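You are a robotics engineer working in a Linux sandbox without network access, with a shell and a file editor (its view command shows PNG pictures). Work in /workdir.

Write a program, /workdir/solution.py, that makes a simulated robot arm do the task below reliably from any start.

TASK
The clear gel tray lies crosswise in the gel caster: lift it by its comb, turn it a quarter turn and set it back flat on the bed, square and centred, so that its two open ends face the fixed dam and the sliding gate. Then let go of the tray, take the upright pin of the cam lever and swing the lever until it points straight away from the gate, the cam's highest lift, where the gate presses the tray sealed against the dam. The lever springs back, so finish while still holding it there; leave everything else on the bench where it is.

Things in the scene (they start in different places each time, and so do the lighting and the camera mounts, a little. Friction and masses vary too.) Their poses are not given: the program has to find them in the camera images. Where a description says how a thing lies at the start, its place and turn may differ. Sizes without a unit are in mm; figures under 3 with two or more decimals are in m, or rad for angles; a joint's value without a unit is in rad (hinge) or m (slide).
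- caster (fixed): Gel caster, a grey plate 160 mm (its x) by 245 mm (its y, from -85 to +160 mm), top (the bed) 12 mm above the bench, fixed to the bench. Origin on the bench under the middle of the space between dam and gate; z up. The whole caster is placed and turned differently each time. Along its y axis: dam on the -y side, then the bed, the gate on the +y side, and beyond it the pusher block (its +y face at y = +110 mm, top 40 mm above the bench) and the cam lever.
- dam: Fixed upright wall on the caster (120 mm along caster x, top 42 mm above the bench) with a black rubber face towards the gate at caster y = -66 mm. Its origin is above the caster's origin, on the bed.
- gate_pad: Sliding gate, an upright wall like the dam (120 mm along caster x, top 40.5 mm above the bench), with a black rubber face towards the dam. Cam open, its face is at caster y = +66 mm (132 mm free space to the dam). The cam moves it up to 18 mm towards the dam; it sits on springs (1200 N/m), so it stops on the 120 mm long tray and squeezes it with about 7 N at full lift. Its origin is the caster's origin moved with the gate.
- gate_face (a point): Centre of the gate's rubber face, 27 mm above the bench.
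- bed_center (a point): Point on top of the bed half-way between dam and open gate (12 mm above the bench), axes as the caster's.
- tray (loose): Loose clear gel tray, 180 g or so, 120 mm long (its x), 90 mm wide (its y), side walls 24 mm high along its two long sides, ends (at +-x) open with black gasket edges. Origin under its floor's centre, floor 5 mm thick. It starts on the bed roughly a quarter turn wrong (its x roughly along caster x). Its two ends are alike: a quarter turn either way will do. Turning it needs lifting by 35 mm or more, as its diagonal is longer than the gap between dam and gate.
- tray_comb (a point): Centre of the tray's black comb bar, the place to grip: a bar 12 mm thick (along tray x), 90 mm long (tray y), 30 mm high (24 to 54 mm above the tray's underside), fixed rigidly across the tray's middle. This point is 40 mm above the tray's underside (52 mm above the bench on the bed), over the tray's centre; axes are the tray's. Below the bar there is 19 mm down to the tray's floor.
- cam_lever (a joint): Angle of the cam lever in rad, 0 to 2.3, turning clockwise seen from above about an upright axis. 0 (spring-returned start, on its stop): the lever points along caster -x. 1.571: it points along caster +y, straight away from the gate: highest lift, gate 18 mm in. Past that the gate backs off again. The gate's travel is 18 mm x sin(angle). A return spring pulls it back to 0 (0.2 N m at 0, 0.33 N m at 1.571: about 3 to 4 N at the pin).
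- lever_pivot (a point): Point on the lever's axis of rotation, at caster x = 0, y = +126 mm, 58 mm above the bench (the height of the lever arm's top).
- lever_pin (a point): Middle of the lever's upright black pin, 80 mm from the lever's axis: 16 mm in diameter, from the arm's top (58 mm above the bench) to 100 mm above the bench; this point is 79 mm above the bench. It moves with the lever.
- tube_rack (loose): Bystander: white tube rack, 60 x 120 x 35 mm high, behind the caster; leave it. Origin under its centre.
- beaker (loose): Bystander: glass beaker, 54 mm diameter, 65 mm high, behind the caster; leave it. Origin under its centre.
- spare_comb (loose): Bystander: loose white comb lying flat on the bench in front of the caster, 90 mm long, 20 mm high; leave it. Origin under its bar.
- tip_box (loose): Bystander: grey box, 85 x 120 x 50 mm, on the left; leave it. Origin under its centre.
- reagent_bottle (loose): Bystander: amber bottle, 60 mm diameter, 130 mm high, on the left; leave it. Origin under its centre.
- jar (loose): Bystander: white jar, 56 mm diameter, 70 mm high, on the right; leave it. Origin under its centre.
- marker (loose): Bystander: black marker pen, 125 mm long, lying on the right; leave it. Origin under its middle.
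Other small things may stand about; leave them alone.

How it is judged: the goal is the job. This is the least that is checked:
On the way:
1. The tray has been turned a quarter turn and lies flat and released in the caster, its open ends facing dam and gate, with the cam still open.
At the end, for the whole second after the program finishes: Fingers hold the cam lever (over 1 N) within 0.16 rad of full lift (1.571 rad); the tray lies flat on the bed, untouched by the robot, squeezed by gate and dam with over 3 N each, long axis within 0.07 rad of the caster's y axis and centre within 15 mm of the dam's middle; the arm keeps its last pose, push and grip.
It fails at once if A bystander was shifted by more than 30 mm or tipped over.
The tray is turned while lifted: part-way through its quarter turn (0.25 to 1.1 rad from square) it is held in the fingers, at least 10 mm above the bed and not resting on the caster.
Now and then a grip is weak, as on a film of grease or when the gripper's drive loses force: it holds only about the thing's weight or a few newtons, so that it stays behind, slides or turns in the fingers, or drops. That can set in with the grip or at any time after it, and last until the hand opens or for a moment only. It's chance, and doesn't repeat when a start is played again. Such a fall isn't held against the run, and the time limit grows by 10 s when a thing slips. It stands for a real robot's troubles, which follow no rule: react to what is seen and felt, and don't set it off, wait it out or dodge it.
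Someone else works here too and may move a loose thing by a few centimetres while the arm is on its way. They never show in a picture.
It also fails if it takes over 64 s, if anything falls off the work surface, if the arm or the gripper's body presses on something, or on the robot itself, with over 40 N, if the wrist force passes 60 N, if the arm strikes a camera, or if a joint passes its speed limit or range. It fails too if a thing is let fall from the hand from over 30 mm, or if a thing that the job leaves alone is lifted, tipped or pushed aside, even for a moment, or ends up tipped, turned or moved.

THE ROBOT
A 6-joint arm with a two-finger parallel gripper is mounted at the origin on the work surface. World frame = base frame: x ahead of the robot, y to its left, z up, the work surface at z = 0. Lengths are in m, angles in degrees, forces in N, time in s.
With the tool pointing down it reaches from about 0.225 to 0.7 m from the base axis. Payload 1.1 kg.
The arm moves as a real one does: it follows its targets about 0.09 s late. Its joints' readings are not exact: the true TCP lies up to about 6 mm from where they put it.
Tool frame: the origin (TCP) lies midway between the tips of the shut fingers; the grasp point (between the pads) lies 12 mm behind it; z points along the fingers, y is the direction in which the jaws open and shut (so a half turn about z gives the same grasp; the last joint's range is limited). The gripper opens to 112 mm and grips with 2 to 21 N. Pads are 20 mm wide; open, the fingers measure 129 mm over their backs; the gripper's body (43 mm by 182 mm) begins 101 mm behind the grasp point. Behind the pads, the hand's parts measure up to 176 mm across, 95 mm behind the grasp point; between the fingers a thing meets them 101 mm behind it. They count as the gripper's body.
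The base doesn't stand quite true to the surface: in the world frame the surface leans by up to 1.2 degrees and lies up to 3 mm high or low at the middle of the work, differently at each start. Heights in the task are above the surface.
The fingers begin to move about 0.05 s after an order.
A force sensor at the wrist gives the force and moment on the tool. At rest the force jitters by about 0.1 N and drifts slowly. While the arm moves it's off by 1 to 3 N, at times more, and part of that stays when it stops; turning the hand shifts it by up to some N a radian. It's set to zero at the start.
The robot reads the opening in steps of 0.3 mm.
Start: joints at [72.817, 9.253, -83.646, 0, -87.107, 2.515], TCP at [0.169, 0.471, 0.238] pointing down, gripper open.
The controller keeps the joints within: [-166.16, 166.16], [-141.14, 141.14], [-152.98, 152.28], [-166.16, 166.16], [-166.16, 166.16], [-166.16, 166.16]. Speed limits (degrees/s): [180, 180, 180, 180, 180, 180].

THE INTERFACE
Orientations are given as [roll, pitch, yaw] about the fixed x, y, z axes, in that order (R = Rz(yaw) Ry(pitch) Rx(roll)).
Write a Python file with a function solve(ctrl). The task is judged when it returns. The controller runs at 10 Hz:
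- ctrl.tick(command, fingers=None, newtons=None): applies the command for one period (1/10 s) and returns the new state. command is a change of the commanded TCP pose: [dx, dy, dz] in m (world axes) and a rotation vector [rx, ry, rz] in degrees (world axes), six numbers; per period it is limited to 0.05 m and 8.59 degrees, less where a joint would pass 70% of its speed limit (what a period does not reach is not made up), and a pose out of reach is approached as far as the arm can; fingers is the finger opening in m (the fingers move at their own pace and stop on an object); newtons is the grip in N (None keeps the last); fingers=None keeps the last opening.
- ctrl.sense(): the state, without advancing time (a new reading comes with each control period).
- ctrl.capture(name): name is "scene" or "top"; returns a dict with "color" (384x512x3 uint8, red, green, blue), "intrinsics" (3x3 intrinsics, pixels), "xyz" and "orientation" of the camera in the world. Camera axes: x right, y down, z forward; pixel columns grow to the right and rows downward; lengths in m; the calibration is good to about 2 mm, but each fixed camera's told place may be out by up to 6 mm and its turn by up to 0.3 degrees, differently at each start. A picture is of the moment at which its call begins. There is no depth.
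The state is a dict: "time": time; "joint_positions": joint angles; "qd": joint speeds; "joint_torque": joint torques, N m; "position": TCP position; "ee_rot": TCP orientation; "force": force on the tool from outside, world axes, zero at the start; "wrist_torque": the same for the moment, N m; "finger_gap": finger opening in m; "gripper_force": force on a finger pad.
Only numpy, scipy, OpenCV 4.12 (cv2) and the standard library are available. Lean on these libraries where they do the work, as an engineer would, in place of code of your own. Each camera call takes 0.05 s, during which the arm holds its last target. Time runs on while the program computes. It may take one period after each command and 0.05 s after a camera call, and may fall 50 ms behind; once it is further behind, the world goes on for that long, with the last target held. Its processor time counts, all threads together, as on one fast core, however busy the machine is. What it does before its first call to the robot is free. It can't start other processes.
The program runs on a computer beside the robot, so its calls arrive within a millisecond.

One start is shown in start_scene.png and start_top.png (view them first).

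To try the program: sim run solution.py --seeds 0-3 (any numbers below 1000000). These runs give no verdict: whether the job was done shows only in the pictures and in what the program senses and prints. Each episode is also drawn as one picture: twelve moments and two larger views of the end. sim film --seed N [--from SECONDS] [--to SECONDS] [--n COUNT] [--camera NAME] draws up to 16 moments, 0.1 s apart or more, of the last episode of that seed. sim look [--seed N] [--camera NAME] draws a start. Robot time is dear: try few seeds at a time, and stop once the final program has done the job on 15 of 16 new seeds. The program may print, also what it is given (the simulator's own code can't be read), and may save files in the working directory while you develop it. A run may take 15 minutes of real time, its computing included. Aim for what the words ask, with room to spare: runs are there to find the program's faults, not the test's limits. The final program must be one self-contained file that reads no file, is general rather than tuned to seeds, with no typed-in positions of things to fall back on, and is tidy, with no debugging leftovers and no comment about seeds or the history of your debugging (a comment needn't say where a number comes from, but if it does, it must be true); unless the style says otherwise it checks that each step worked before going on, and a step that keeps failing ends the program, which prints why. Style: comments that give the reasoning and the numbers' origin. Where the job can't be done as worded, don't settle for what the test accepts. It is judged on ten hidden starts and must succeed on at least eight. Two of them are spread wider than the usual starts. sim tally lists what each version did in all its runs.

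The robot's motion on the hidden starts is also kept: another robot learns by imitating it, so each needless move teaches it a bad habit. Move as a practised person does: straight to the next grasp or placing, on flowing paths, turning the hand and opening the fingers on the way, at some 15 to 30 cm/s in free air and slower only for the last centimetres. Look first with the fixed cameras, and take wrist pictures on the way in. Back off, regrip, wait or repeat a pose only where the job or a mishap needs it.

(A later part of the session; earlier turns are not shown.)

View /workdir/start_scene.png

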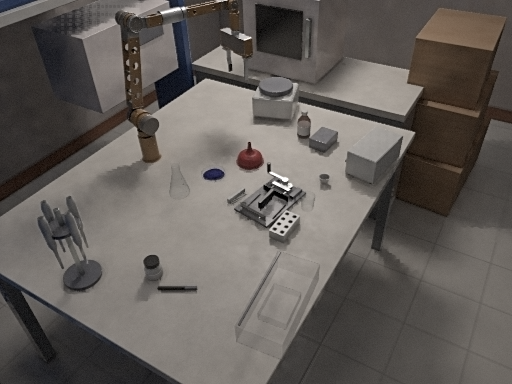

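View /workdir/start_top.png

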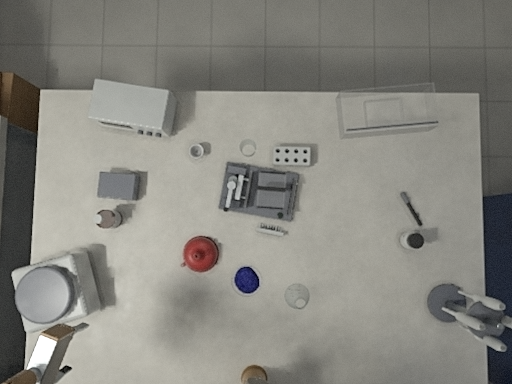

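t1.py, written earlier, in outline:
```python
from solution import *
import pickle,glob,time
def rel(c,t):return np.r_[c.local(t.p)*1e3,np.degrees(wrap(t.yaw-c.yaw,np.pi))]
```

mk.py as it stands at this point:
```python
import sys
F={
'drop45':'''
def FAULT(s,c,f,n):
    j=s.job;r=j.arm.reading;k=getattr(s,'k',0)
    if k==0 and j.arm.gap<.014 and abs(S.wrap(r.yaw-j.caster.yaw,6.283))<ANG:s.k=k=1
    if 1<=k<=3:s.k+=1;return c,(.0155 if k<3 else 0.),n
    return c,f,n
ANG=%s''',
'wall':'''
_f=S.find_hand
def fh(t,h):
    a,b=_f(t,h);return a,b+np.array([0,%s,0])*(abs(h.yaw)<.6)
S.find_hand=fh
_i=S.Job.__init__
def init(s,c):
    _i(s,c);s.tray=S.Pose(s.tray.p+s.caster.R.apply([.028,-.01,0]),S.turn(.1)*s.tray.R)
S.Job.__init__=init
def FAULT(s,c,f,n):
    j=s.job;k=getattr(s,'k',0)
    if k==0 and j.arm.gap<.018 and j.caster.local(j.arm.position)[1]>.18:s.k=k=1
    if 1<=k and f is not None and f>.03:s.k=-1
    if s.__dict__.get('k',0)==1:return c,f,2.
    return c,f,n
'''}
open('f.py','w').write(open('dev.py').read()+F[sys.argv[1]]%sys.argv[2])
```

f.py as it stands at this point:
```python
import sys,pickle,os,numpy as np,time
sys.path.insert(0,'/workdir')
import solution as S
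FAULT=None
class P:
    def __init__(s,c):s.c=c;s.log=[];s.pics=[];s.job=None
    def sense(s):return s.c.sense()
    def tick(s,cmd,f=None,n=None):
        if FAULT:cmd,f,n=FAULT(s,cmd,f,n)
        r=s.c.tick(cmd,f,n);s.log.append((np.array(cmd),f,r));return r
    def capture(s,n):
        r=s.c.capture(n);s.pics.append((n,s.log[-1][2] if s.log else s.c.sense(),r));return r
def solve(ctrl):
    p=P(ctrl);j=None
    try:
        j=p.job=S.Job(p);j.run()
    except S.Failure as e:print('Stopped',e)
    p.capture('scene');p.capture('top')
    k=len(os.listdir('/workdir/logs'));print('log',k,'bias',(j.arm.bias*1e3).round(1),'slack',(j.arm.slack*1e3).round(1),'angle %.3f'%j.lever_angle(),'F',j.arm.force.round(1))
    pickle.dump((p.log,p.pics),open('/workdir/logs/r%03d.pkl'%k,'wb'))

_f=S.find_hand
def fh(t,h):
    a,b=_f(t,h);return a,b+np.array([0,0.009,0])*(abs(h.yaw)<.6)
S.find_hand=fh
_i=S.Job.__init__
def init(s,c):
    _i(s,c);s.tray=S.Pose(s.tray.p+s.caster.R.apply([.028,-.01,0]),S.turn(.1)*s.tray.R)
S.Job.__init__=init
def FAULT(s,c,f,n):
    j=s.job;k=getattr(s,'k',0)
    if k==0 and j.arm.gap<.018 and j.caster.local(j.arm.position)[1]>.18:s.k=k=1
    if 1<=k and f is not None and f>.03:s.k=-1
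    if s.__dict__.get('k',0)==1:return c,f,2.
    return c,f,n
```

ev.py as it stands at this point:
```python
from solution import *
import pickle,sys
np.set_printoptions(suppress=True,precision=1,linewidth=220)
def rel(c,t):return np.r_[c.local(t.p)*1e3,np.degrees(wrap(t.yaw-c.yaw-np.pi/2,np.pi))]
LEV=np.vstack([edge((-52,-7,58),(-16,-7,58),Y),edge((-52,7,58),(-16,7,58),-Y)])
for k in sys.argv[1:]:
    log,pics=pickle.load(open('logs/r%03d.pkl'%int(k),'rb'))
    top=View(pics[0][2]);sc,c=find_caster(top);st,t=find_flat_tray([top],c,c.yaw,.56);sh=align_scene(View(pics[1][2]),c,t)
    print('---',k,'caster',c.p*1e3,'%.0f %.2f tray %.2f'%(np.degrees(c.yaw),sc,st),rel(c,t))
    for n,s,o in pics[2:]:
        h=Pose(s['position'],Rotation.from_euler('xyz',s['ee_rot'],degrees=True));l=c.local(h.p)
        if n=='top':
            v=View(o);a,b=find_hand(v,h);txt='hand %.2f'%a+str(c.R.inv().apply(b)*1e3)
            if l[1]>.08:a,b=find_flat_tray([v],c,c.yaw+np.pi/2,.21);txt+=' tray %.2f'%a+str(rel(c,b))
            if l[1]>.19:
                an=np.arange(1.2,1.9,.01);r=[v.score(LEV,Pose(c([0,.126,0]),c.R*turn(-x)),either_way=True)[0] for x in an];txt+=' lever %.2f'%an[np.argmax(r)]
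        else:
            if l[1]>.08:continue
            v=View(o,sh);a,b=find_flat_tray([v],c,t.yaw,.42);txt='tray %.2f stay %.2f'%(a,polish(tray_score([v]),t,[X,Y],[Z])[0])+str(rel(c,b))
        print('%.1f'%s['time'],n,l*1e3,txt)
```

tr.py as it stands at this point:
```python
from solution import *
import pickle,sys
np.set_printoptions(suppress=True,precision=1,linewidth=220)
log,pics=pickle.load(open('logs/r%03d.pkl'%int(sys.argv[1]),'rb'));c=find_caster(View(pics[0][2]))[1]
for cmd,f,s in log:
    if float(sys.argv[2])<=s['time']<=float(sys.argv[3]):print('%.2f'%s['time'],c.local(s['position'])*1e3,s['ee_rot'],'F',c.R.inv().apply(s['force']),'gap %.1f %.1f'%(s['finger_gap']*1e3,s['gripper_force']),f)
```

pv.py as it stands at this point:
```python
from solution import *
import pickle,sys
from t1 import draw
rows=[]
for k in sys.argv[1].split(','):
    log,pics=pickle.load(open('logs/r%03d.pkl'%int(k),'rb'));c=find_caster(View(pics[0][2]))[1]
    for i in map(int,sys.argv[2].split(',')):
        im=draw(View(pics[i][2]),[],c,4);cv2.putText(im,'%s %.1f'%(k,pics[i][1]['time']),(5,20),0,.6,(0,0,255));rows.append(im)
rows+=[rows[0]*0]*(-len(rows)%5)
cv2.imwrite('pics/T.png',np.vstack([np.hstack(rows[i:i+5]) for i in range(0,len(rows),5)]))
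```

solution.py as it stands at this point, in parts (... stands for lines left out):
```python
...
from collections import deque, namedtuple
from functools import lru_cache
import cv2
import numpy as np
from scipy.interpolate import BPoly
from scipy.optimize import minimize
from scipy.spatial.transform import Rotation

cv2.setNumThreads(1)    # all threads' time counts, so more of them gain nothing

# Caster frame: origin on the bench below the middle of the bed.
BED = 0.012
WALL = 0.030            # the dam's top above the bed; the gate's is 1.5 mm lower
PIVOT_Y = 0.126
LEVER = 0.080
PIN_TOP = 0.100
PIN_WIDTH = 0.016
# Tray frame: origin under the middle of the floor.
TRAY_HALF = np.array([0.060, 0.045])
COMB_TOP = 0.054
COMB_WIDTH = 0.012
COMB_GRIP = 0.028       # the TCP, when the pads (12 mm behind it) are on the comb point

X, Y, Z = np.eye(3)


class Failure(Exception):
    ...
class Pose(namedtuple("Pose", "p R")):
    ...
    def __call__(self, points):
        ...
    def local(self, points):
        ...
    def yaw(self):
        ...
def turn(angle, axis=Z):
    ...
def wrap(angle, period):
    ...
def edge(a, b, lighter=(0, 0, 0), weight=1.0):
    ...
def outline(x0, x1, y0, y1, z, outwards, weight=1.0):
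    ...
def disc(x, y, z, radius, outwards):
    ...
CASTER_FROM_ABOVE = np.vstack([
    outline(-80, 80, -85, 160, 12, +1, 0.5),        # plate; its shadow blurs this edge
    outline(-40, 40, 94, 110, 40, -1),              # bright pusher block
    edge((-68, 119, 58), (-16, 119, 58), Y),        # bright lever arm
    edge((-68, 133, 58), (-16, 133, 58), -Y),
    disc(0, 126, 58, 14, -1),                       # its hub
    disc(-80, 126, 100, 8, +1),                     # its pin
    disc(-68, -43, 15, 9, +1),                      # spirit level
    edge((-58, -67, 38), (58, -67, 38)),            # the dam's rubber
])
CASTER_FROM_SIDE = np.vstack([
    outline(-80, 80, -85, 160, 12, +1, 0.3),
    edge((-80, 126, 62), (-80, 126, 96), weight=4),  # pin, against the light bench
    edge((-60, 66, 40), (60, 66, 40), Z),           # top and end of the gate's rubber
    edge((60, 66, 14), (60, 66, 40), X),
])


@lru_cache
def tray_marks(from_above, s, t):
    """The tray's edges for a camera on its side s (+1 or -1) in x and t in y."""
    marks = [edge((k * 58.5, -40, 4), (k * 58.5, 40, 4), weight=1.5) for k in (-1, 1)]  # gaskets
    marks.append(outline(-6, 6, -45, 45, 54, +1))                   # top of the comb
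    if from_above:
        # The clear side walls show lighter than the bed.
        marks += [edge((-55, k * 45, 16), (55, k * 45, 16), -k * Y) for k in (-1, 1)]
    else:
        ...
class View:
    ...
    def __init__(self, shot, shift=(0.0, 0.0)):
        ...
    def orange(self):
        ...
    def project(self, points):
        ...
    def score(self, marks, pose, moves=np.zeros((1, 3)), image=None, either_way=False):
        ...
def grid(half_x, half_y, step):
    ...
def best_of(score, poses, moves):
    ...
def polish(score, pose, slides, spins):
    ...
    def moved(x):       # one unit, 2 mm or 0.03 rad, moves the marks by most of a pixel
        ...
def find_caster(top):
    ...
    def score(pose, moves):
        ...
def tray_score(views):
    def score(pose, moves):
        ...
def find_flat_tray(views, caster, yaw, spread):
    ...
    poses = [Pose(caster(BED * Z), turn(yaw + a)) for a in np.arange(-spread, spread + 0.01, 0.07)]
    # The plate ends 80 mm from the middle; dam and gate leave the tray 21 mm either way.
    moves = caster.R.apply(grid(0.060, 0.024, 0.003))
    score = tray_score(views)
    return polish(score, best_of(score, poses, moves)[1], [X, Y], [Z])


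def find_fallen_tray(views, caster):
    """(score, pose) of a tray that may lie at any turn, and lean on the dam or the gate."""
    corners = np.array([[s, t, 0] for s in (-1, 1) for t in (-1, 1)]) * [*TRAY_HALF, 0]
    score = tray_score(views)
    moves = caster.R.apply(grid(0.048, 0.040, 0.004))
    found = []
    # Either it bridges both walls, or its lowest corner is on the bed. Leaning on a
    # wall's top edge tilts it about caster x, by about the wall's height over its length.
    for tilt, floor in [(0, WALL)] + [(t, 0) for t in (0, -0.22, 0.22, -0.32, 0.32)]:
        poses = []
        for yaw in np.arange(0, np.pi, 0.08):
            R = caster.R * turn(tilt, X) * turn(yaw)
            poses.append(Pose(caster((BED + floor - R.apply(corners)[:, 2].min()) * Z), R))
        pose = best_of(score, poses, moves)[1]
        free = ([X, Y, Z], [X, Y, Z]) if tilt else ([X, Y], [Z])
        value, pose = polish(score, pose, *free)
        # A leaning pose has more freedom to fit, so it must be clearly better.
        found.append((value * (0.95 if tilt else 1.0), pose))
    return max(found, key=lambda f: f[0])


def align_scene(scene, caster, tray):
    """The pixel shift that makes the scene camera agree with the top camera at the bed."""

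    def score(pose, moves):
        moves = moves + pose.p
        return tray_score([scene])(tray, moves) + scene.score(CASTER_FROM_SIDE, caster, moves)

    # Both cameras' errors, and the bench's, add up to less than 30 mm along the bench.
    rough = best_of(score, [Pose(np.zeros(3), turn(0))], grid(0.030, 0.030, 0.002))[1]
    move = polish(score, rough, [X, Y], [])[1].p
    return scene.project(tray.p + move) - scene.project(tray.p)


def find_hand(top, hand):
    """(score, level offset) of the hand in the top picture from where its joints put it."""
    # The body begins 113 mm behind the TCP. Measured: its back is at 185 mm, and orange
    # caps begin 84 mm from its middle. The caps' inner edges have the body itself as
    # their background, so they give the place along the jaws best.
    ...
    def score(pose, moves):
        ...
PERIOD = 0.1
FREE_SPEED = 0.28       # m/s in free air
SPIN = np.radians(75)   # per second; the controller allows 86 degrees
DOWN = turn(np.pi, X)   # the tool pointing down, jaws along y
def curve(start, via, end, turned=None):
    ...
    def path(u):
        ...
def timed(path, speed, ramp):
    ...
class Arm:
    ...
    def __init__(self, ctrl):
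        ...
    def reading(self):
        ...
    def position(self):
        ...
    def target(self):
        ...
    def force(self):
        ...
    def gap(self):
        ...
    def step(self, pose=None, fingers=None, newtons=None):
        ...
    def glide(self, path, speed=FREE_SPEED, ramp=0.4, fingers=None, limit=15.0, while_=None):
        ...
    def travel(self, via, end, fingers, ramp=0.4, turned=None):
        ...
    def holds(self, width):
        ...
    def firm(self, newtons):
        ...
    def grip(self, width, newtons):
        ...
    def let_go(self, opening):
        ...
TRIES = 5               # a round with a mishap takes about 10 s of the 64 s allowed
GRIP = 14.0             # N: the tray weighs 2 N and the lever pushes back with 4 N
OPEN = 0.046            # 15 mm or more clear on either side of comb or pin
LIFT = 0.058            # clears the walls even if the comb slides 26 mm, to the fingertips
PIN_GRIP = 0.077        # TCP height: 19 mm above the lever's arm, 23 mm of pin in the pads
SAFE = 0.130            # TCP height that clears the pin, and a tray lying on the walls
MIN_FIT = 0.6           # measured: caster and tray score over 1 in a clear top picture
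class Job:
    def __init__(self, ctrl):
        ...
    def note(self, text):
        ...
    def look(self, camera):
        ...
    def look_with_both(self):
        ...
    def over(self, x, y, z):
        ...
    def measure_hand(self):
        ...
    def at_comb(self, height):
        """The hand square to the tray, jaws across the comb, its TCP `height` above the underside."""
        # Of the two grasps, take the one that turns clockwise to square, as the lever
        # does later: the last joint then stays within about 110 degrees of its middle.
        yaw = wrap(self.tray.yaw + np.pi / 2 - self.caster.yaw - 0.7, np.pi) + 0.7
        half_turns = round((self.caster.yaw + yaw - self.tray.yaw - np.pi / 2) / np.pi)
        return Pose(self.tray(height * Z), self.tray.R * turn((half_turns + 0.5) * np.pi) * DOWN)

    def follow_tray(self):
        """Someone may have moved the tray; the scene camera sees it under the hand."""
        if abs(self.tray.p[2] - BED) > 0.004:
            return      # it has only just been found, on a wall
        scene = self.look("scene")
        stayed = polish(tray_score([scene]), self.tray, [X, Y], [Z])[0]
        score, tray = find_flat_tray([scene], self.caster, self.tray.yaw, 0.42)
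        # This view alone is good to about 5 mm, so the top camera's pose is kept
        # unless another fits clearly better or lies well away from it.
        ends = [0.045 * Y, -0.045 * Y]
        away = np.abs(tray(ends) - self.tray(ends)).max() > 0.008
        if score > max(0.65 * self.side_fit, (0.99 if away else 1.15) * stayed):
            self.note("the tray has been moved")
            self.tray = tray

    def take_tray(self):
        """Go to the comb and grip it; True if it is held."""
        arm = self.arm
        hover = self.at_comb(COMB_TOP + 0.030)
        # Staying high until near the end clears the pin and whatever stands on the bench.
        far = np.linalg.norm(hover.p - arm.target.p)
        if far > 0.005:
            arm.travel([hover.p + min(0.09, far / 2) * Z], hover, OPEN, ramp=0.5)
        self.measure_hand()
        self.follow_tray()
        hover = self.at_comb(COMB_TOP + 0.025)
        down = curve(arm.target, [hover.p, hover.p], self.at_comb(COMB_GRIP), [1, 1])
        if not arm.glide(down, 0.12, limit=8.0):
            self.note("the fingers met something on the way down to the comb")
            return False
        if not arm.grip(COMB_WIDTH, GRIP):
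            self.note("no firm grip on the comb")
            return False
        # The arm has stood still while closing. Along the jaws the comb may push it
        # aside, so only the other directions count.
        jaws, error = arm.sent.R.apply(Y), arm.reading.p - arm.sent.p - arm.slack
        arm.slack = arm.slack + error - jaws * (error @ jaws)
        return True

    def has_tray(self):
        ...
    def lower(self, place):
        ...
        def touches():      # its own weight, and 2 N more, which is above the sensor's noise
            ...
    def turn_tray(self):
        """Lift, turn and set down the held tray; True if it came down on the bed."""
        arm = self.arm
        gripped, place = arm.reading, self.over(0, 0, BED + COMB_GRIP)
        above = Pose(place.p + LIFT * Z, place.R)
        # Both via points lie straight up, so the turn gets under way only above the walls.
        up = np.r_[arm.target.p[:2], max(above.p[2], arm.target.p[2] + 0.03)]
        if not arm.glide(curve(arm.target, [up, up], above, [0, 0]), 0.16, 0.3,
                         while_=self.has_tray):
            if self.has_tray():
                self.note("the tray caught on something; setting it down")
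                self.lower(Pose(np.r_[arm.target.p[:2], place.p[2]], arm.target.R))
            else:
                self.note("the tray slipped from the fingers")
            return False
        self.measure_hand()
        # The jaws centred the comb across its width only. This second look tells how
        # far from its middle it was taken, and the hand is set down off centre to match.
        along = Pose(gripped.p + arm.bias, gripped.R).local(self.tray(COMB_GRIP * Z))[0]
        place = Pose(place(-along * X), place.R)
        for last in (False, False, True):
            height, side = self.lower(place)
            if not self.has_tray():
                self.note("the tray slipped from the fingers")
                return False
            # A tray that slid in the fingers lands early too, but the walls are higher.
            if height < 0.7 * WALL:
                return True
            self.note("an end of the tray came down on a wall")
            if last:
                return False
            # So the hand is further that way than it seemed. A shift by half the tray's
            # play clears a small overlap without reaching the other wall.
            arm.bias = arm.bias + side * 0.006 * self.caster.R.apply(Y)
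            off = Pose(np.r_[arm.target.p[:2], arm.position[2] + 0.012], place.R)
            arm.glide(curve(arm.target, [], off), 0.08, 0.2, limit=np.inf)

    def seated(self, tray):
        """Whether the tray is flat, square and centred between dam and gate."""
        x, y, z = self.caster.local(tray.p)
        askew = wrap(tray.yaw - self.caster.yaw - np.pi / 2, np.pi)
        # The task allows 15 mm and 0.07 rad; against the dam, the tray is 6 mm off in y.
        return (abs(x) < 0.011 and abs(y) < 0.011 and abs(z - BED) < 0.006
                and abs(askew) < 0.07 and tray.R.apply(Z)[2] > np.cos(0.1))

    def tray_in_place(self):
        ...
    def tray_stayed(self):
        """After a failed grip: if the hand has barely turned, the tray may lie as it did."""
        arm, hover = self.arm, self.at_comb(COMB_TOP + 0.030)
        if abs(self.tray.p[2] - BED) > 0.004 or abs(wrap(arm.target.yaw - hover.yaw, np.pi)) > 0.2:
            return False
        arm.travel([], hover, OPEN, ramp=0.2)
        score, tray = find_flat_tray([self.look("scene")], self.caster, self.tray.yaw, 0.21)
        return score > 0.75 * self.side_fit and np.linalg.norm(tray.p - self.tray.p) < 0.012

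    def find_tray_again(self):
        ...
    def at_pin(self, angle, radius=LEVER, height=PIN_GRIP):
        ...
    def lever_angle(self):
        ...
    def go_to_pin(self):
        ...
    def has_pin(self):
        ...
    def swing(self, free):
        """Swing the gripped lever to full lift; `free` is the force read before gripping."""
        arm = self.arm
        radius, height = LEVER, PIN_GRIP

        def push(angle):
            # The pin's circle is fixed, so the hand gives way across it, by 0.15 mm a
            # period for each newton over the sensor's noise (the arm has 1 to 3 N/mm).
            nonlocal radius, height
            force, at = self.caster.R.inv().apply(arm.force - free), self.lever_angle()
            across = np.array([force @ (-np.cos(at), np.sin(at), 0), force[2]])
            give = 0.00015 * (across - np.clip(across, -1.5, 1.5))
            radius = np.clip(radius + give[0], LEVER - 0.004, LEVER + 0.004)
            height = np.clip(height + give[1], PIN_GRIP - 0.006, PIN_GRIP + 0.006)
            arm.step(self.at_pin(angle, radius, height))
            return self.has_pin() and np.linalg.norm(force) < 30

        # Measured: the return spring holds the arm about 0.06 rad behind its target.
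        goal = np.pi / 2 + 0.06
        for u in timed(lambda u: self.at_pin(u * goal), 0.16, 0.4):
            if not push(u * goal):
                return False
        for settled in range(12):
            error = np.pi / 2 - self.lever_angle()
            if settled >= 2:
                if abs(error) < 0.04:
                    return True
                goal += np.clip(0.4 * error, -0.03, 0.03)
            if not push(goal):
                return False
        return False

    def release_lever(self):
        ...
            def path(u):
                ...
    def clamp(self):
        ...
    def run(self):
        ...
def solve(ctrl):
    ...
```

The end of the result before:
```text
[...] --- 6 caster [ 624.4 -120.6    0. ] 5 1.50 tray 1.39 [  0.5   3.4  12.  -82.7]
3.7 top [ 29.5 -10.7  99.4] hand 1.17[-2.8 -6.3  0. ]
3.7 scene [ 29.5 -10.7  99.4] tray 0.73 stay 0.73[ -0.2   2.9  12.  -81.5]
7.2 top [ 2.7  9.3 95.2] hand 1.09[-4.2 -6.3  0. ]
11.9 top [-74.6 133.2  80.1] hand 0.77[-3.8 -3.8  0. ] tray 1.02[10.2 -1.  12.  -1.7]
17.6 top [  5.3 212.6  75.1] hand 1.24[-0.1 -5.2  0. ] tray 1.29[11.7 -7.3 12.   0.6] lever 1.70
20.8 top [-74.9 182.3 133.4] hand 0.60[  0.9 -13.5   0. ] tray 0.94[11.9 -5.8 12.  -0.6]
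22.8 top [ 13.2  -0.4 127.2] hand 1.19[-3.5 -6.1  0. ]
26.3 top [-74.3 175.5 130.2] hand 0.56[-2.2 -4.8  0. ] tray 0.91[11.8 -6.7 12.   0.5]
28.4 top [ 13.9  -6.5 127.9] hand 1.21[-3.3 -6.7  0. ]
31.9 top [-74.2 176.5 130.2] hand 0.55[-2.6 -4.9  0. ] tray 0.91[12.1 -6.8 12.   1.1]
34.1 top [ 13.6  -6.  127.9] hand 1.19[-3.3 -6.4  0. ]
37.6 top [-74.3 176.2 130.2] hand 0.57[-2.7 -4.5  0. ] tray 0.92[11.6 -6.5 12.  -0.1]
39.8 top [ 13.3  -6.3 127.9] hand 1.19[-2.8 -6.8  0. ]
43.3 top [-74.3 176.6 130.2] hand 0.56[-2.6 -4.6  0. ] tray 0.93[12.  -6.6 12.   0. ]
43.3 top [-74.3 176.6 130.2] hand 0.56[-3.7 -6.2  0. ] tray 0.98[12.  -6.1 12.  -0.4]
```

```bash
cd /workdir; python3 - <<'E'
s=open('solution.py').read()
def rep(a,b):
    global s
    assert s.count(a)==1,a
    s=s.replace(a,b)
a=s.index("def find_fallen_tray"); b=s.index("def align_scene")
s=s[:a]+'''def find_fallen_tray(views, caster):
    """(score, pose) of a tray that may lie at any turn, and on the dam or the gate."""
    corners = np.array([[s, t, 0] for s in (-1, 1) for t in (-1, 1)]) * [*TRAY_HALF, 0]
    score = tray_score(views)
    moves = grid(0.048, 0.040, 0.004)
    found = []
    # Leaning on one wall's top edge tilts the tray about caster x, by about the wall's
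    # height over its length, with its lowest corner on the bed.
    for on_dam, on_gate, tilt in [(0, 0, 0), (1, 1, 0), (1, 0, -0.22), (1, 0, -0.32),
                                  (0, 1, 0.22), (0, 1, 0.32)]:
        rough = []
        for yaw in np.arange(0, np.pi, 0.08):
            R = turn(tilt, X) * turn(yaw)
            _, reach, rise = R.apply(corners).max(axis=0)
            # Seen from the side, the black gate passes for a raised comb. So only poses
            # count in which the tray overlaps just the walls it lies on, within 3 mm.
            fits = np.ones(len(moves), bool)
            for on_wall, side in (on_dam, -1), (on_gate, 1):
                overlap = side * moves[:, 1] + reach - HALF_GAP
                fits &= overlap > -0.003 if on_wall else overlap < 0.003
            if fits.any():
                pose = Pose(caster((BED + rise + WALL * on_dam * on_gate) * Z), caster.R * R)
                rough.append(best_of(score, [pose], caster.R.apply(moves[fits])))
        pose = max(rough, key=lambda f: f[0])[1]
        if on_dam or on_gate:
            # A raised pose has more freedom to fit, so it must be clearly better.
            value, pose = polish(score, pose, [X, Y, Z], [X, Y, Z])
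            found.append((0.9 * value, pose))
        else:
            found.append(polish(score, pose, [X, Y], [Z]))
    return max(found, key=lambda f: f[0])


'''+s[b:]
rep("PIVOT_Y = 0.126\n","HALF_GAP = 0.066        # from the middle to the dam, and to the open gate\nPIVOT_Y = 0.126\n")
rep("PIN_TOP = 0.100\n","")
rep('''        if abs(self.tray.p[2] - BED) > 0.004:
            return      # it has only just been found, on a wall
''','''        if not self.crosswise():
            return
''')
rep('''    def follow_tray(self):''','''    def crosswise(self):
        """Only when the tray lies so does the scene camera see enough to find it alone."""
        return (abs(self.tray.p[2] - BED) < 0.004
                and abs(wrap(self.tray.yaw - self.caster.yaw, np.pi)) < 0.7)

    def follow_tray(self):''')
rep("max(0.65 * self.side_fit","max(0.5 * self.side_fit")
rep("if abs(self.tray.p[2] - BED) > 0.004 or abs(wrap(arm","if not self.crosswise() or abs(wrap(arm")
rep('''        # The arm has stood still while closing. Along the jaws the comb may push it
        # aside, so only the other directions count.
        jaws, error = arm.sent.R.apply(Y), arm.reading.p - arm.sent.p - arm.slack
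        arm.slack = arm.slack + error - jaws * (error @ jaws)
''','''        arm.slack = arm.reading.p - arm.sent.p      # the arm has come to rest while closing
''')
rep('''        # The jaws centred the comb across its width only. This second look tells how
        # far from its middle it was taken, and the hand is set down off centre to match.
        along = Pose(gripped.p + arm.bias, gripped.R).local(self.tray(COMB_GRIP * Z))[0]
        place = Pose(place(-along * X), place.R)
        for last in (False, False, True):
            height, side = self.lower(place)
''','''        for last in (False, False, True):
            # The jaws centred the comb across its width only. The second look tells how
            # far from its middle it was taken, and the hand goes off centre to match.
            along = Pose(gripped.p + arm.bias, gripped.R).local(self.tray(COMB_GRIP * Z))[0]
            height, side = self.lower(Pose(place(-along * X), place.R))
''')
rep("arm about 0.06 rad behind","arm about 0.05 rad behind")
rep("np.pi / 2 + 0.06","np.pi / 2 + 0.045")
rep("abs(x) < 0.011 and abs(y) < 0.011","abs(x) < 0.012 and abs(y) < 0.011")
open('solution.py','w').write(s)
E
cat > t4.py <<'E'
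import solution as S
from solution import *
import pickle,glob,sys,time
from t1 import draw
np.set_printoptions(suppress=True,precision=1,linewidth=220)
_p=S.polish;L=[]
def pol(*a):
    r=_p(*a);L.append(r);return r
S.polish=pol;T=[]
for k in sys.argv[1:]:
    log,pics=pickle.load(open('logs/r%03d.pkl'%int(k),'rb'))
    top=View(pics[0][2]);sc,c=find_caster(top);st,t=find_flat_tray([top],c,c.yaw,.56);sh=align_scene(View(pics[1][2]),c,t);n=0
    bf=(st+polish(tray_score([View(pics[1][2],sh)]),t,[X,Y],[Z])[0])/2
    for a,b in zip(pics[2:],pics[3:]):
        if a[0]=='top' and b[0]=='scene' and a[1]['time']==b[1]['time'] and c.local(a[1]['position'])[1]>.1 and n<3:
            n+=1;V=[View(a[2]),View(b[2],sh)];L.clear();t0=time.time();v,p=find_fallen_tray(V,c);t0=time.time()-t0
            sc=[round(x[0],2) for x in L];q=find_flat_tray(V,c,c.yaw+np.pi/2,.14)
            print(k,'%.1f'%a[1]['time'],np.array(sc)*100,c.local(p.p)*1e3,(c.R.inv()*p.R).as_euler('ZYX',degrees=True),'%.1fs'%t0,'quick %.2f'%(q[0]/bf),c.local(q[1].p)*1e3)
            if n==1:
                for w in V:
                    x,y,z=p.local(w.eye);T.append(draw(w,[(tray_marks(z>2*np.hypot(x,y),np.sign(x),np.sign(y)),p,(0,255,0))],c,5))
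T+=[T[0]*0]*(-len(T)%4)
cv2.imwrite('pics/T.png',np.vstack([np.hstack(T[i:i+4]) for i in range(0,len(T),4)]))
E
python3 t4.py 1 4 5 6
```

View /workdir/pics/T.png

```text
1 11.0 [70. 33. 61. 59. 41. 42.] [ 4.3 -4.5 12. ] [89.6  0.   0. ] 0.4s quick 0.69 [ 4.3 -4.4 12. ]
1 14.2 [71. 32. 59. 60. 41. 40.] [ 4.3 -4.4 12. ] [90.3  0.   0. ] 0.4s quick 0.70 [ 4.4 -4.4 12. ]
1 17.4 [70. 51. 58. 49. 41. 39.] [ 4.2 -3.9 12. ] [90.4  0.   0. ] 0.4s quick 0.69 [ 3.9 -3.7 12. ]
4 7.8 [ 33. 114.  69.  70.  61.  63.] [-3.3  0.8 42.6] [128.5   2.   -0.8] 0.4s quick 0.31 [-18.9  18.   12. ]
4 16.1 [87. 49. 81. 82. 66. 51.] [-0.4  1.9 12. ] [89.6  0.   0. ] 0.5s quick 0.68 [-0.4  1.9 12. ]
4 18.7 [96. 42. 53. 66. 63. 56.] [-0.5 -6.6 12. ] [87.5  0.   0. ] 0.4s quick 0.74 [ 0.1 -6.1 12. ]
5 7.8 [81. 34. 67. 67. 81. 48.] [12.8 -4.3 12. ] [87.6  0.   0. ] 0.4s quick 0.73 [12.9 -4.2 12. ]
5 15.7 [80. 39. 71. 74. 76. 49.] [ 1.7  0.8 12. ] [88.9  0.   0. ] 0.5s quick 0.72 [ 1.7  0.8 12. ]
5 18.3 [101.  35. 101.  72.  40.  57.] [ 2.7 -6.1 12. ] [90.2  0.   0. ] 0.4s quick 0.91 [ 2.7 -6.1 12. ]
6 11.9 [69. 74. 43. 48. 49. 44.] [10.2 -1.  12. ] [88.2  0.   0. ] 0.4s quick 0.66 [10.2 -1.  12. ]
6 17.6 [79. 58. 41. 59. 55. 64.] [11.6 -7.2 12. ] [90.6  0.   0. ] 0.4s quick 0.75 [11.7 -7.2 12. ]
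6 20.8 [64. 73. 67. 41. 52. 42.] [ 8.  -4.  43.8] [90.5  2.9  0.6] 0.4s quick 0.62 [11.8 -6.  12. ]
```

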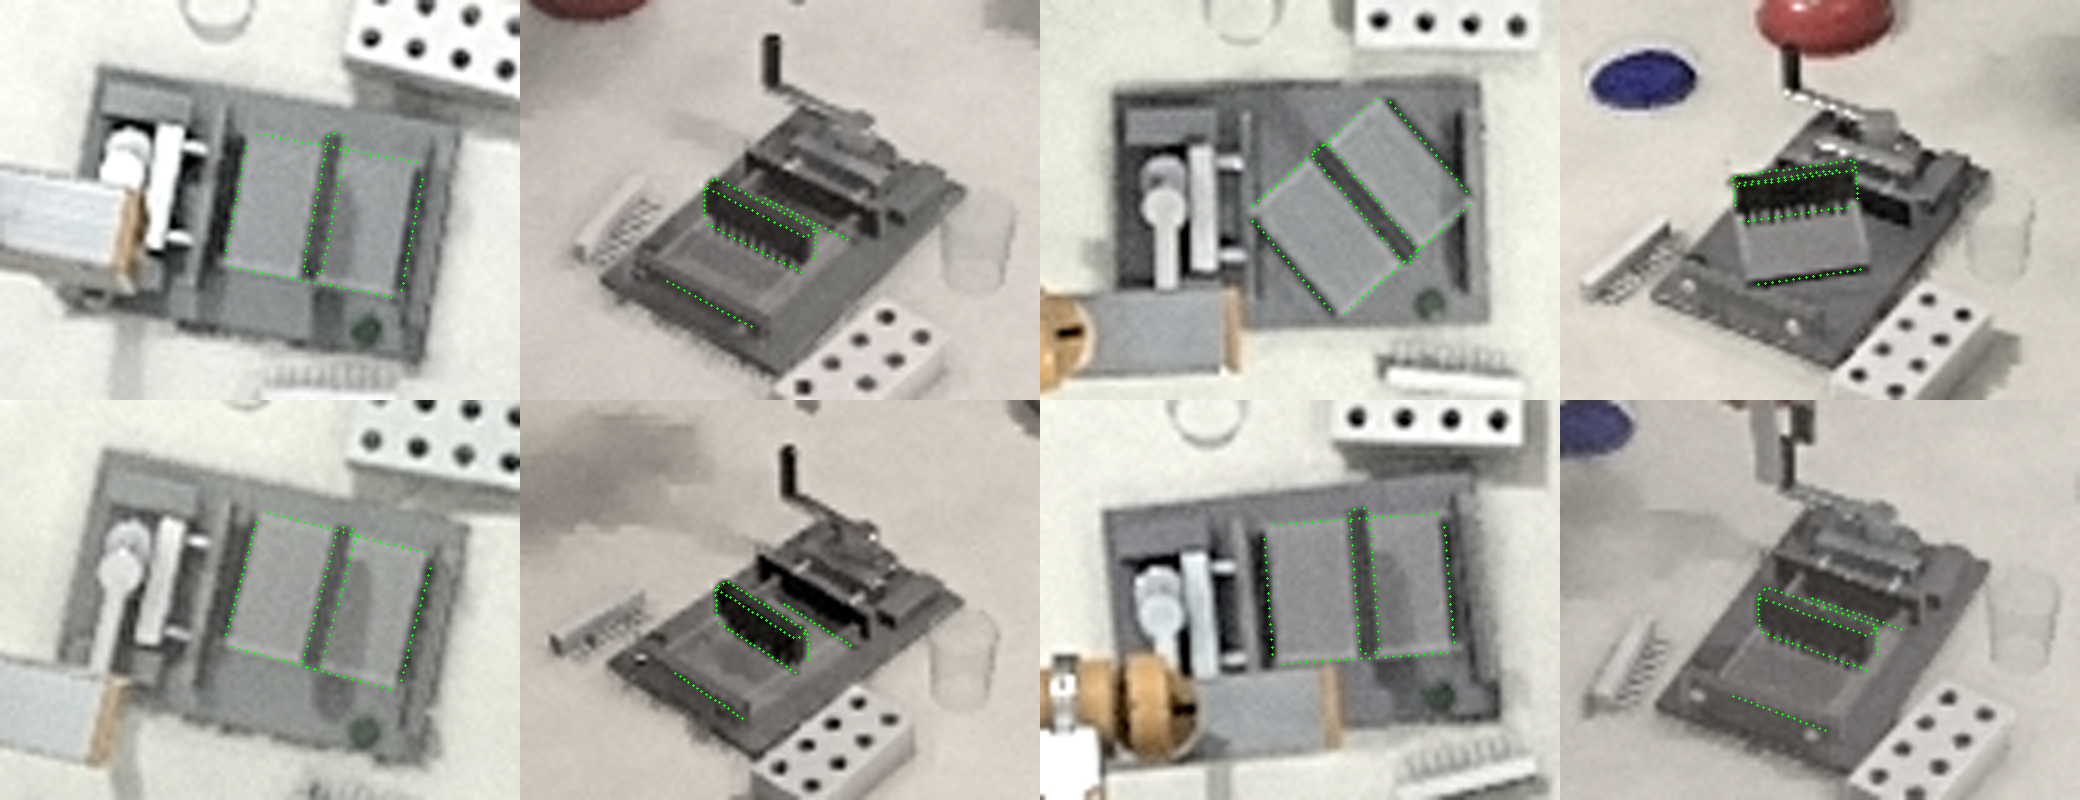

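```bash
cd /workdir; python3 - <<'E'
s=open('solution.py').read()
a=s.index("def find_fallen_tray"); b=s.index("def align_scene")
s=s[:a]+'''def can_rest(caster, tray, shifts=np.zeros(1)):
    """Whether the tray could lie so, within 3 mm sideways and 6 mm in height.

    One answer for each of `shifts` along caster y.
    """
    _, y, z = caster.local(tray(TRAY_RIM)).T
    out = np.abs(y + shifts[:, None]) - HALF_GAP
    sunk = (z - BED - WALL * (out > 0.003) < -0.006).any(axis=1)
    borne = z - BED - WALL * (out > -0.003) < 0.006
    side = y - y.mean()
    return ~sunk & borne[:, side < -0.02].any(axis=1) & borne[:, side > 0.02].any(axis=1)


def find_fallen_tray(views, caster):
    """(score, pose) of a tray that may lie at any turn, and on the dam or the gate."""
    score = tray_score(views)
    moves = grid(0.048, 0.040, 0.004)
    found = []
    # It lies flat on the bed, or across both walls, or it leans on one wall's top edge.
    # That tilts it about caster x, by the wall's height over its length or its width.
    for floor, tilt in [(0, 0), (WALL, 0)] + [(0, s * t) for s in (-1, 1) for t in (0.24, 0.35)]:
        rough = []
        for yaw in np.arange(0, np.pi, 0.08):
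            R = caster.R * turn(tilt, X) * turn(yaw)
            pose = Pose(caster((BED + floor - R.apply(TRAY_RIM)[:, 2].min()) * Z), R)
            # From the side the black gate passes for a raised comb; this rules that out.
            possible = moves[can_rest(caster, pose, moves[:, 1])]
            if len(possible):
                rough.append(best_of(score, [pose], caster.R.apply(possible)))
        pose = max(rough, key=lambda f: f[0])[1]
        if floor or tilt:
            # A raised pose has more freedom to fit, and no part of it is hidden by the
            # dam, so it must be clearly better.
            value, pose = polish(score, pose, [X, Y, Z], [X, Y, Z])
            if can_rest(caster, pose)[0]:
                found.append((0.85 * value, pose))
        else:
            found.append(polish(score, pose, [X, Y], [Z]))
    return max(found, key=lambda f: f[0])


'''+s[b:]
s=s.replace("TRAY_HALF = np.array([0.060, 0.045])\n","")
s=s.replace('''

@lru_cache''','''TRAY_RIM = outline(-60, 60, -45, 45, 0, +1)[:, :3]     # points around the tray's underside


@lru_cache''').replace("])\n\n\nTRAY_RIM","])\nTRAY_RIM").replace("])\n\nTRAY_RIM","])\nTRAY_RIM")
open('solution.py','w').write(s)
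m=open('mk.py').read()
m=m.replace("'wall':","""'lean':'''
_l=S.Job.lower
def low(s,place):
    if getattr(s,'once',0):return _l(s,place)
    s.once=1;r=_l(s,S.Pose(place.p+s.caster.R.apply([0,%s,0]),S.turn(.15)*place.R));print('contact',r);return 0,0
S.Job.lower=low
''',
'wall':""")
open('mk.py','w').write(m)
E
sed -i 's/sc=\[round(x\[0\],2) for x in L\]/sc=[round(x[0],2)*(1 if can_rest(c,x[1])[0] else -1) for x in L]/' t4.py
python3 t4.py 1 4 5 6; python3 mk.py lean 0.010; sim run f.py --seeds 23;python3 mk.py lean -0.012; sim run f.py --seeds 24; python3 ev.py 7 8; python3 t4.py 7 8
```

View /workdir/pics/T.png

```text
1 11.0 [ 70. -38. -57.  32. -39. -41.] [ 4.3 -4.5 12. ] [89.6  0.   0. ] 0.4s quick 0.69 [ 4.3 -4.4 12. ]
1 14.2 [ 71. -38. -58.  33. -62. -39.] [ 4.3 -4.4 12. ] [90.3  0.   0. ] 0.4s quick 0.70 [ 4.4 -4.4 12. ]
1 17.4 [ 70. -51. -58.  34. -62.  36.] [ 4.2 -3.9 12. ] [90.4  0.   0. ] 0.4s quick 0.69 [ 3.9 -3.7 12. ]
4 7.8 [  33.  114. -110.  -45.   62.  -59.] [-3.3  0.8 42.6] [128.5   2.   -0.8] 0.4s quick 0.31 [-18.9  18.   12. ]
4 16.1 [ 87. -49.  64.  36. -66.  35.] [-0.4  1.9 12. ] [89.6  0.   0. ] 0.4s quick 0.68 [-0.4  1.9 12. ]
4 18.7 [96. 42. 54. 40. 59. 56.] [-0.5 -6.6 12. ] [87.5  0.   0. ] 0.3s quick 0.74 [ 0.1 -6.1 12. ]
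5 7.8 [ 81.  34. -66.  37. -80. -51.] [12.8 -4.3 12. ] [87.6  0.   0. ] 0.4s quick 0.73 [12.9 -4.2 12. ]
5 15.7 [ 80.  39. -74.  40. -77. -55.] [ 1.7  0.8 12. ] [88.9  0.   0. ] 0.4s quick 0.72 [ 1.7  0.8 12. ]
5 18.3 [101.  35.  99.  38.  58.  47.] [ 2.7 -6.1 12. ] [90.2  0.   0. ] 0.4s quick 0.91 [ 2.7 -6.1 12. ]
6 11.9 [ 69. -74.  43.  30.  42. -45.] [10.2 -1.  12. ] [88.2  0.   0. ] 0.4s quick 0.66 [10.2 -1.  12. ]
6 17.6 [ 79. -58.  59. -27.  52.  31.] [11.6 -7.2 12. ] [90.6  0.   0. ] 0.4s quick 0.75 [11.7 -7.2 12. ]
6 20.8 [ 64. -73. -59.  24. -52.  44.] [12.  -6.8 12. ] [90.  0.  0.] 0.4s quick 0.62 [11.8 -6.  12. ]
seed 23: ran (21.44 s, 0.39 s of it while the program computed)
  peaks (forces smoothed over 0.04 s; joint_speed as a share of its limit): {'wrist_N': 13.83, 'joint_speed': 0.42}
  printed:
    contact (np.float64(0.021319430861393582), np.float64(1.0))
    8.9 s: the tray does not lie as it should
    20.0 s: done: the tray is clamped and the lever is held
    log 7 bias [ 0.7 -7.5  0. ] slack [-0.1 -0.2  0.2] angle 1.578 F [-3.5 -1.1 -3.8]
seed 23 drawn, picture: /workdir/pics/film_20_23.png
1 run
seed 24: ran (24.91 s, 0.71 s of it while the program computed)
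  peaks (forces smoothed over 0.04 s; joint_speed as a share of its limit): {'wrist_N': 16.75, 'joint_speed': 0.42}
  printed:
    contact (np.float64(0.026755627090956365), np.float64(-1.0))
    8.9 s: the tray does not lie as it should
    12.5 s: the fingers met something on the way down to the comb
    23.5 s: done: the tray is clamped and the lever is held
    log 8 bias [-3.5  4.6  0. ] slack [ 0.  -0.3  1.9] angle 1.577 F [-4.   2.5  0.6]
seed 24 drawn, picture: /workdir/pics/film_21_24.png
1 run
--- 7 caster [517.7   0.4   0. ] -13 1.43 tray 1.35 [ 5.4  3.  12.  84.6]
3.0 top [ 6.5  3.2 99.2] hand 0.90[ 2.3 -5.   0. ]
3.0 scene [ 6.5  3.2 99.2] tray 0.83 stay 0.83[ 4.4  5.8 12.  86.1]
6.1 top [-1.7  6.5 97.6] hand 0.79[ 1.7 -6.8  0. ]
8.9 top [-81.8 133.8  79.8] hand 1.02[ 2.1 -5.4  0. ] tray 0.77[-0.2 17.7 12.   9.1]
9.8 top [-84.5 181.8 129.4] hand 1.02[ 3.  -4.5  0. ] tray 0.79[ 0.6 17.5 12.   8.2]
11.5 top [ -2.1   4.4 113.8] hand 1.12[-0.4 -8.2  0. ]
13.7 top [-4.5 13.6 98.7] hand 0.84[ 1.2 -7.2  0. ]
17.2 top [-82.2 134.5  79.5] hand 1.02[ 2.4 -5.6  0. ] tray 1.00[-0.3  1.4 12.  -0.5]
19.8 top [ -2.1 213.9  77.6] hand 1.02[ 4.3 -5.2  0. ] tray 1.51[ 1.3 -6.2 12.   0.5] lever 1.61
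20.0 top [ -1.8 213.9  77.6] hand 1.05[ 4.5 -5.2  0. ] tray 1.52[ 1.2 -6.3 12.   0.7] lever 1.62
--- 8 caster [498.4 -39.1   0. ] 1 1.41 tray 1.44 [-2.7  4.9 12.  90. ]
3.0 top [ -2.6   3.6 100.6] hand 1.07[-5.5  4.2  0. ]
3.0 scene [ -2.6   3.6 100.6] tray 1.27 stay 1.27[ -3.3   3.8  12.  -88.9]
6.2 top [ 3.9 -3.8 97.2] hand 0.63[-5.8  3.1  0. ]
8.9 top [-73.4 124.3  80. ] hand 0.92[-5.4  5.   0. ] tray 1.01[ -0.8 -19.4  12.    8.2]
9.8 top [-76.1 170.  129.6] hand 1.12[-4.   5.4  0. ] tray 1.02[ -0.6 -19.3  12.    7.8]
11.7 top [  4.6  -0.8 111.2] hand 0.99[ 13.5 -11.7   0. ]
13.9 top [-76.6 187.4 129.3] hand 1.15[-4.5  5.4  0. ] tray 1.04[  0.3 -19.5  12.    6.4]
15.7 top [  3.4  14.6 111.4] hand 0.95[11.5 -8.7  0. ]
17.9 top [ 1.6  7.2 96.6] hand 0.67[-5.6  4.7  0. ]
20.7 top [-75.3 121.6  80. ] hand 0.81[-5.8  5.   0. ] tray 1.21[ 4.6  1.4 12.  -0.6]
23.3 top [  3.  202.6  79.5] hand 1.07[-3.7  3.   0. ] tray 1.46[ 4.6 -5.4 12.  -0.3] lever 1.56
23.5 top [  3.8 202.6  79.6] hand 1.06[-3.4  5.8  0. ] tray 1.46[ 4.6 -5.4 12.  -0.2] lever 1.56
7 8.9 [ 25. -75.  67.  25. 106.  42.] [ 0.4 19.1 28.9] [ 98.9 -13.2  -2.6] 0.4s quick 0.56 [-1.1 18.1 12. ]
7 9.8 [ 23. -36.  69.  24. 107.  44.] [-0.  18.8 29.2] [ 98.5 -12.8  -1.8] 0.4s quick 0.55 [-1.  18.3 12. ]
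7 17.2 [ 78. -64. -68.  35.  50. -32.] [-0.1  1.5 12. ] [89.5  0.   0. ] 0.4s quick 0.74 [-0.   1.5 12. ]
8 8.9 [ 30. -57.  84.  73. -67.  44.] [ -1.3 -19.8  28.5] [98.1 14.9  1.4] 0.4s quick 0.53 [ -0.6 -19.6  12. ]
8 9.8 [ 33. -56.  81.  73. -62. -47.] [ -1.8 -20.   28.7] [98.3 15.   2.6] 0.4s quick 0.47 [ -1.4 -19.6  12. ]
8 13.9 [ 37. -50.  82.  72. -71. -71.] [ -0.7 -20.2  28.5] [97.  15.   2.5] 0.4s quick 0.50 [  0. -20.  12.]
```

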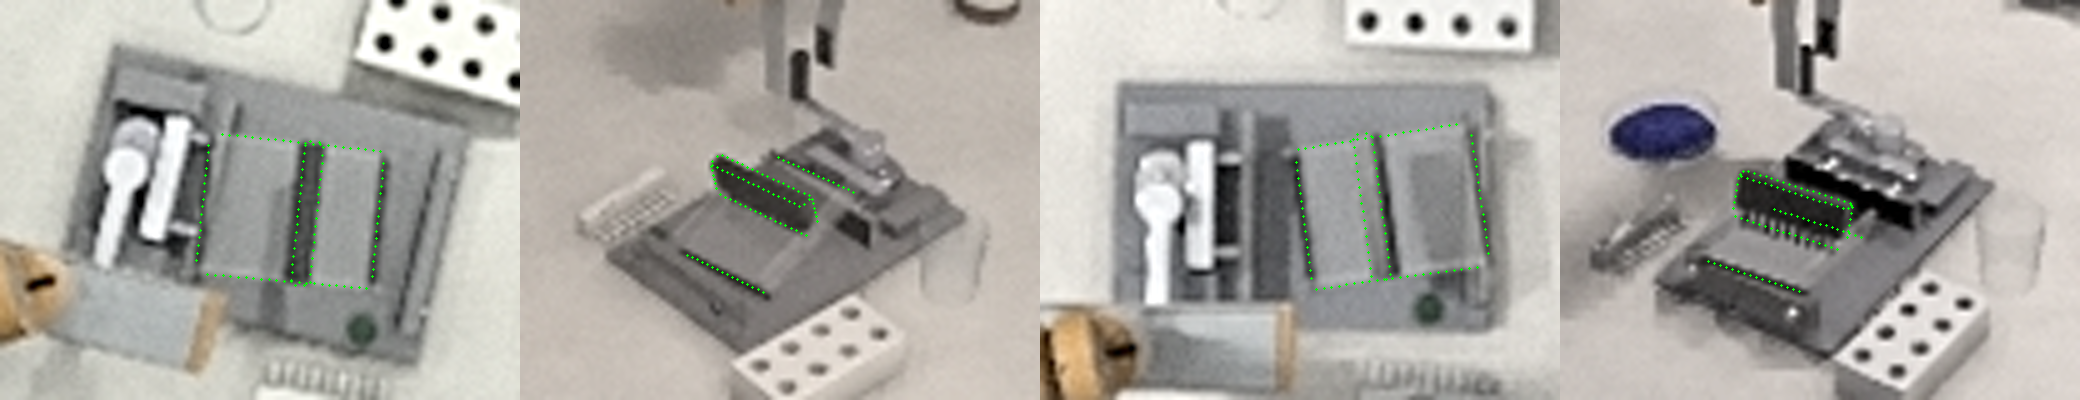

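```bash
cd /workdir; python3 tr.py 7 6.3 7.3; python3 tr.py 8 6.4 7.3; python3 tr.py 6 7.5 8.4; cat > t5.py <<'E'
import solution as S
from solution import *
import pickle,glob
np.set_printoptions(suppress=True,precision=1,linewidth=220)
D=[(lambda o:(o['top'],o['scene']))(pickle.load(open(f,'rb'))[0]) for f in sorted(glob.glob('d/*'))]+[(lambda p:(p[0][2],p[1][2]))(pickle.load(open(f,'rb'))[1]) for f in sorted(glob.glob('logs/r*'))[3:]]
for a,b in D:
    top=View(a);c=find_caster(top)[1];s,t=find_flat_tray([top],c,c.yaw,.56)
    a2=dict(a);im=a['color'].copy();P=top.project(t(np.array([[-9,-47,54],[9,-47,54],[9,47,54],[-9,47,54]])/1000))
    u=top.project(t([.025,0,.02])).astype(int);cv2.fillConvexPoly(im,np.round(P).astype('i4'),im[u[1],u[0]].tolist());a2['color']=im
    s2,t2=find_flat_tray([View(a2)],c,c.yaw,.56)
    print('%.2f %.2f'%(s,s2),(t2.p-t.p)*1e3,round(np.degrees(t2.yaw-t.yaw),1))
E
python3 t5.py
```

```text
6.36 [-2.7 10.2 96.9] [179.9  -0.2  -9. ] F [ 1.2 -0.9 -1.2] gap 12.0 13.9 None
6.46 [-2.6 13.6 93.2] [179.9  -0.3  -6.3] F [ 0.1 -0.7 -1.9] gap 12.0 13.9 None
6.56 [-2.2 15.8 86.9] [179.9  -0.4  -5.2] F [-0.6 -0.9 -1.1] gap 12.0 13.9 None
6.66 [-2.9 16.1 79.9] [179.9  -0.3  -4.7] F [-1.2 -0.  -1. ] gap 12.0 13.9 None
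6.76 [-2.9 15.8 73.3] [179.9  -0.2  -4.5] F [-0.2 -0.6 -1.5] gap 12.0 13.9 None
6.86 [-3.3 16.  67.8] [179.8  -0.1  -4.4] F [-1.2 -0.6  2.2] gap 12.0 14.0 None
6.96 [-2.4 15.9 64.5] [179.8  -0.2  -4.3] F [-1.8 -2.6  7.3] gap 12.7 14.5 None
7.06 [-1.7 15.5 61.3] [179.7  -0.3  -4.2] F [-2. -3.  8.] gap 14.0 14.8 None
7.16 [-1.4 16.  59.6] [179.8  -0.4  -4.3] F [ 0.5 -1.8 -1.2] gap 16.9 0.4 0.046
7.26 [-3.1 16.5 59.5] [179.8  -0.2  -4.6] F [ 0.  -0.1 -0.2] gap 28.6 0.0 0.046
6.44 [ 5.  -9.1 96.4] [179.8  -0.4   5.4] F [ 0.2 -0.6 -1.5] gap 12.0 13.9 None
6.54 [  6.5 -12.5  93.5] [179.8  -0.6   8. ] F [ 0.8  0.1 -0.7] gap 12.0 13.9 None
6.64 [  6.2 -14.   87.4] [179.8  -0.5   9.2] F [ 0.9  0.4 -1.3] gap 12.0 13.9 None
6.74 [  5.3 -14.6  80.3] [179.8  -0.4   9.7] F [ 0.2  0.6 -1.3] gap 12.0 13.9 None
6.84 [  4.7 -14.8  73.5] [179.8  -0.3   9.9] F [ 0.1  0.2 -3.1] gap 12.0 13.9 None
6.94 [  4.4 -14.6  69.3] [179.8  -0.2   9.9] F [0.3 2.1 6.1] gap 12.0 14.2 None
7.04 [  5.6 -14.6  66.8] [179.8  -0.4   9.7] F [-0.9  3.6  6.5] gap 12.7 14.6 None
7.14 [  6.1 -15.1  65. ] [179.8  -0.6   9.7] F [ 0.9  0.3 -2.4] gap 15.6 0.4 0.046
7.24 [  2.1 -15.   64.9] [179.9   0.2   9.9] F [-1.3 -0.  -0.5] gap 27.3 0.0 0.046
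7.55 [10.5  4.7 92.4] [179.8  -0.5   5. ] F [-1.   0.6 -0.9] gap 12.0 13.9 None
7.65 [11.1  2.  86.7] [179.8  -0.4   4.9] F [-0.5  1.1 -2.2] gap 12.0 13.9 None
7.75 [12.6 -1.6 81.1] [179.7  -0.7   4.7] F [ 0.1  1.1 -0.8] gap 12.0 13.9 None
7.85 [11.9 -2.7 74.1] [179.7  -0.5   4.7] F [ 0.1  0.1 -1.1] gap 12.0 13.9 None
7.95 [11.8 -1.1 69.7] [179.7  -0.4   5.1] F [-0.4  0.2  1.4] gap 12.0 14.0 None
8.05 [12.5  1.  65.3] [179.8  -0.5   4.9] F [-2.   4.   8.1] gap 12.7 14.4 None
8.15 [12.4  2.9 61.3] [179.9  -0.4   5. ] F [-2.   5.2  7.6] gap 13.6 14.9 None
8.25 [12.5  3.  61.2] [179.9  -0.5   5. ] F [-2.3  4.7  8.1] gap 13.6 15.0 None
8.35 [12.3  2.9 61.3] [179.9  -0.4   5. ] F [-1.1  3.6  6.9] gap 13.6 14.9 None
1.48 0.99 [-0.1 -0.1  0. ] 0.1
1.41 0.97 [ 0.1 -0.   0. ] -0.3
1.49 1.01 [0.3 0.5 0. ] -0.3
1.45 0.98 [0.7 0.2 0. ] 0.1
1.53 0.98 [ 0.2 -0.3  0. ] 0.2
1.35 0.98 [ 0.1 -0.5  0. ] 0.1
1.38 0.89 [-0.3  0.   0. ] 0.2
1.11 0.90 [0.7 1.  0. ] 1.1
1.05 0.66 [0.  0.1 0. ] 0.1
1.53 0.96 [-0.  -0.3  0. ] -0.1
1.34 0.93 [-0.3 -0.3  0. ] -0.1
1.44 0.99 [-0.4  0.1  0. ] 0.2
1.30 0.87 [-0.1 -0.6  0. ] 0.6
1.21 0.76 [ 0.1 -0.3  0. ] -0.0
1.39 0.92 [ 0.5 -0.   0. ] 0.1
1.35 0.82 [ 0.3 -0.2  0. ] 0.2
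1.44 0.89 [ 0.1 -0.9  0. ] -0.3
```

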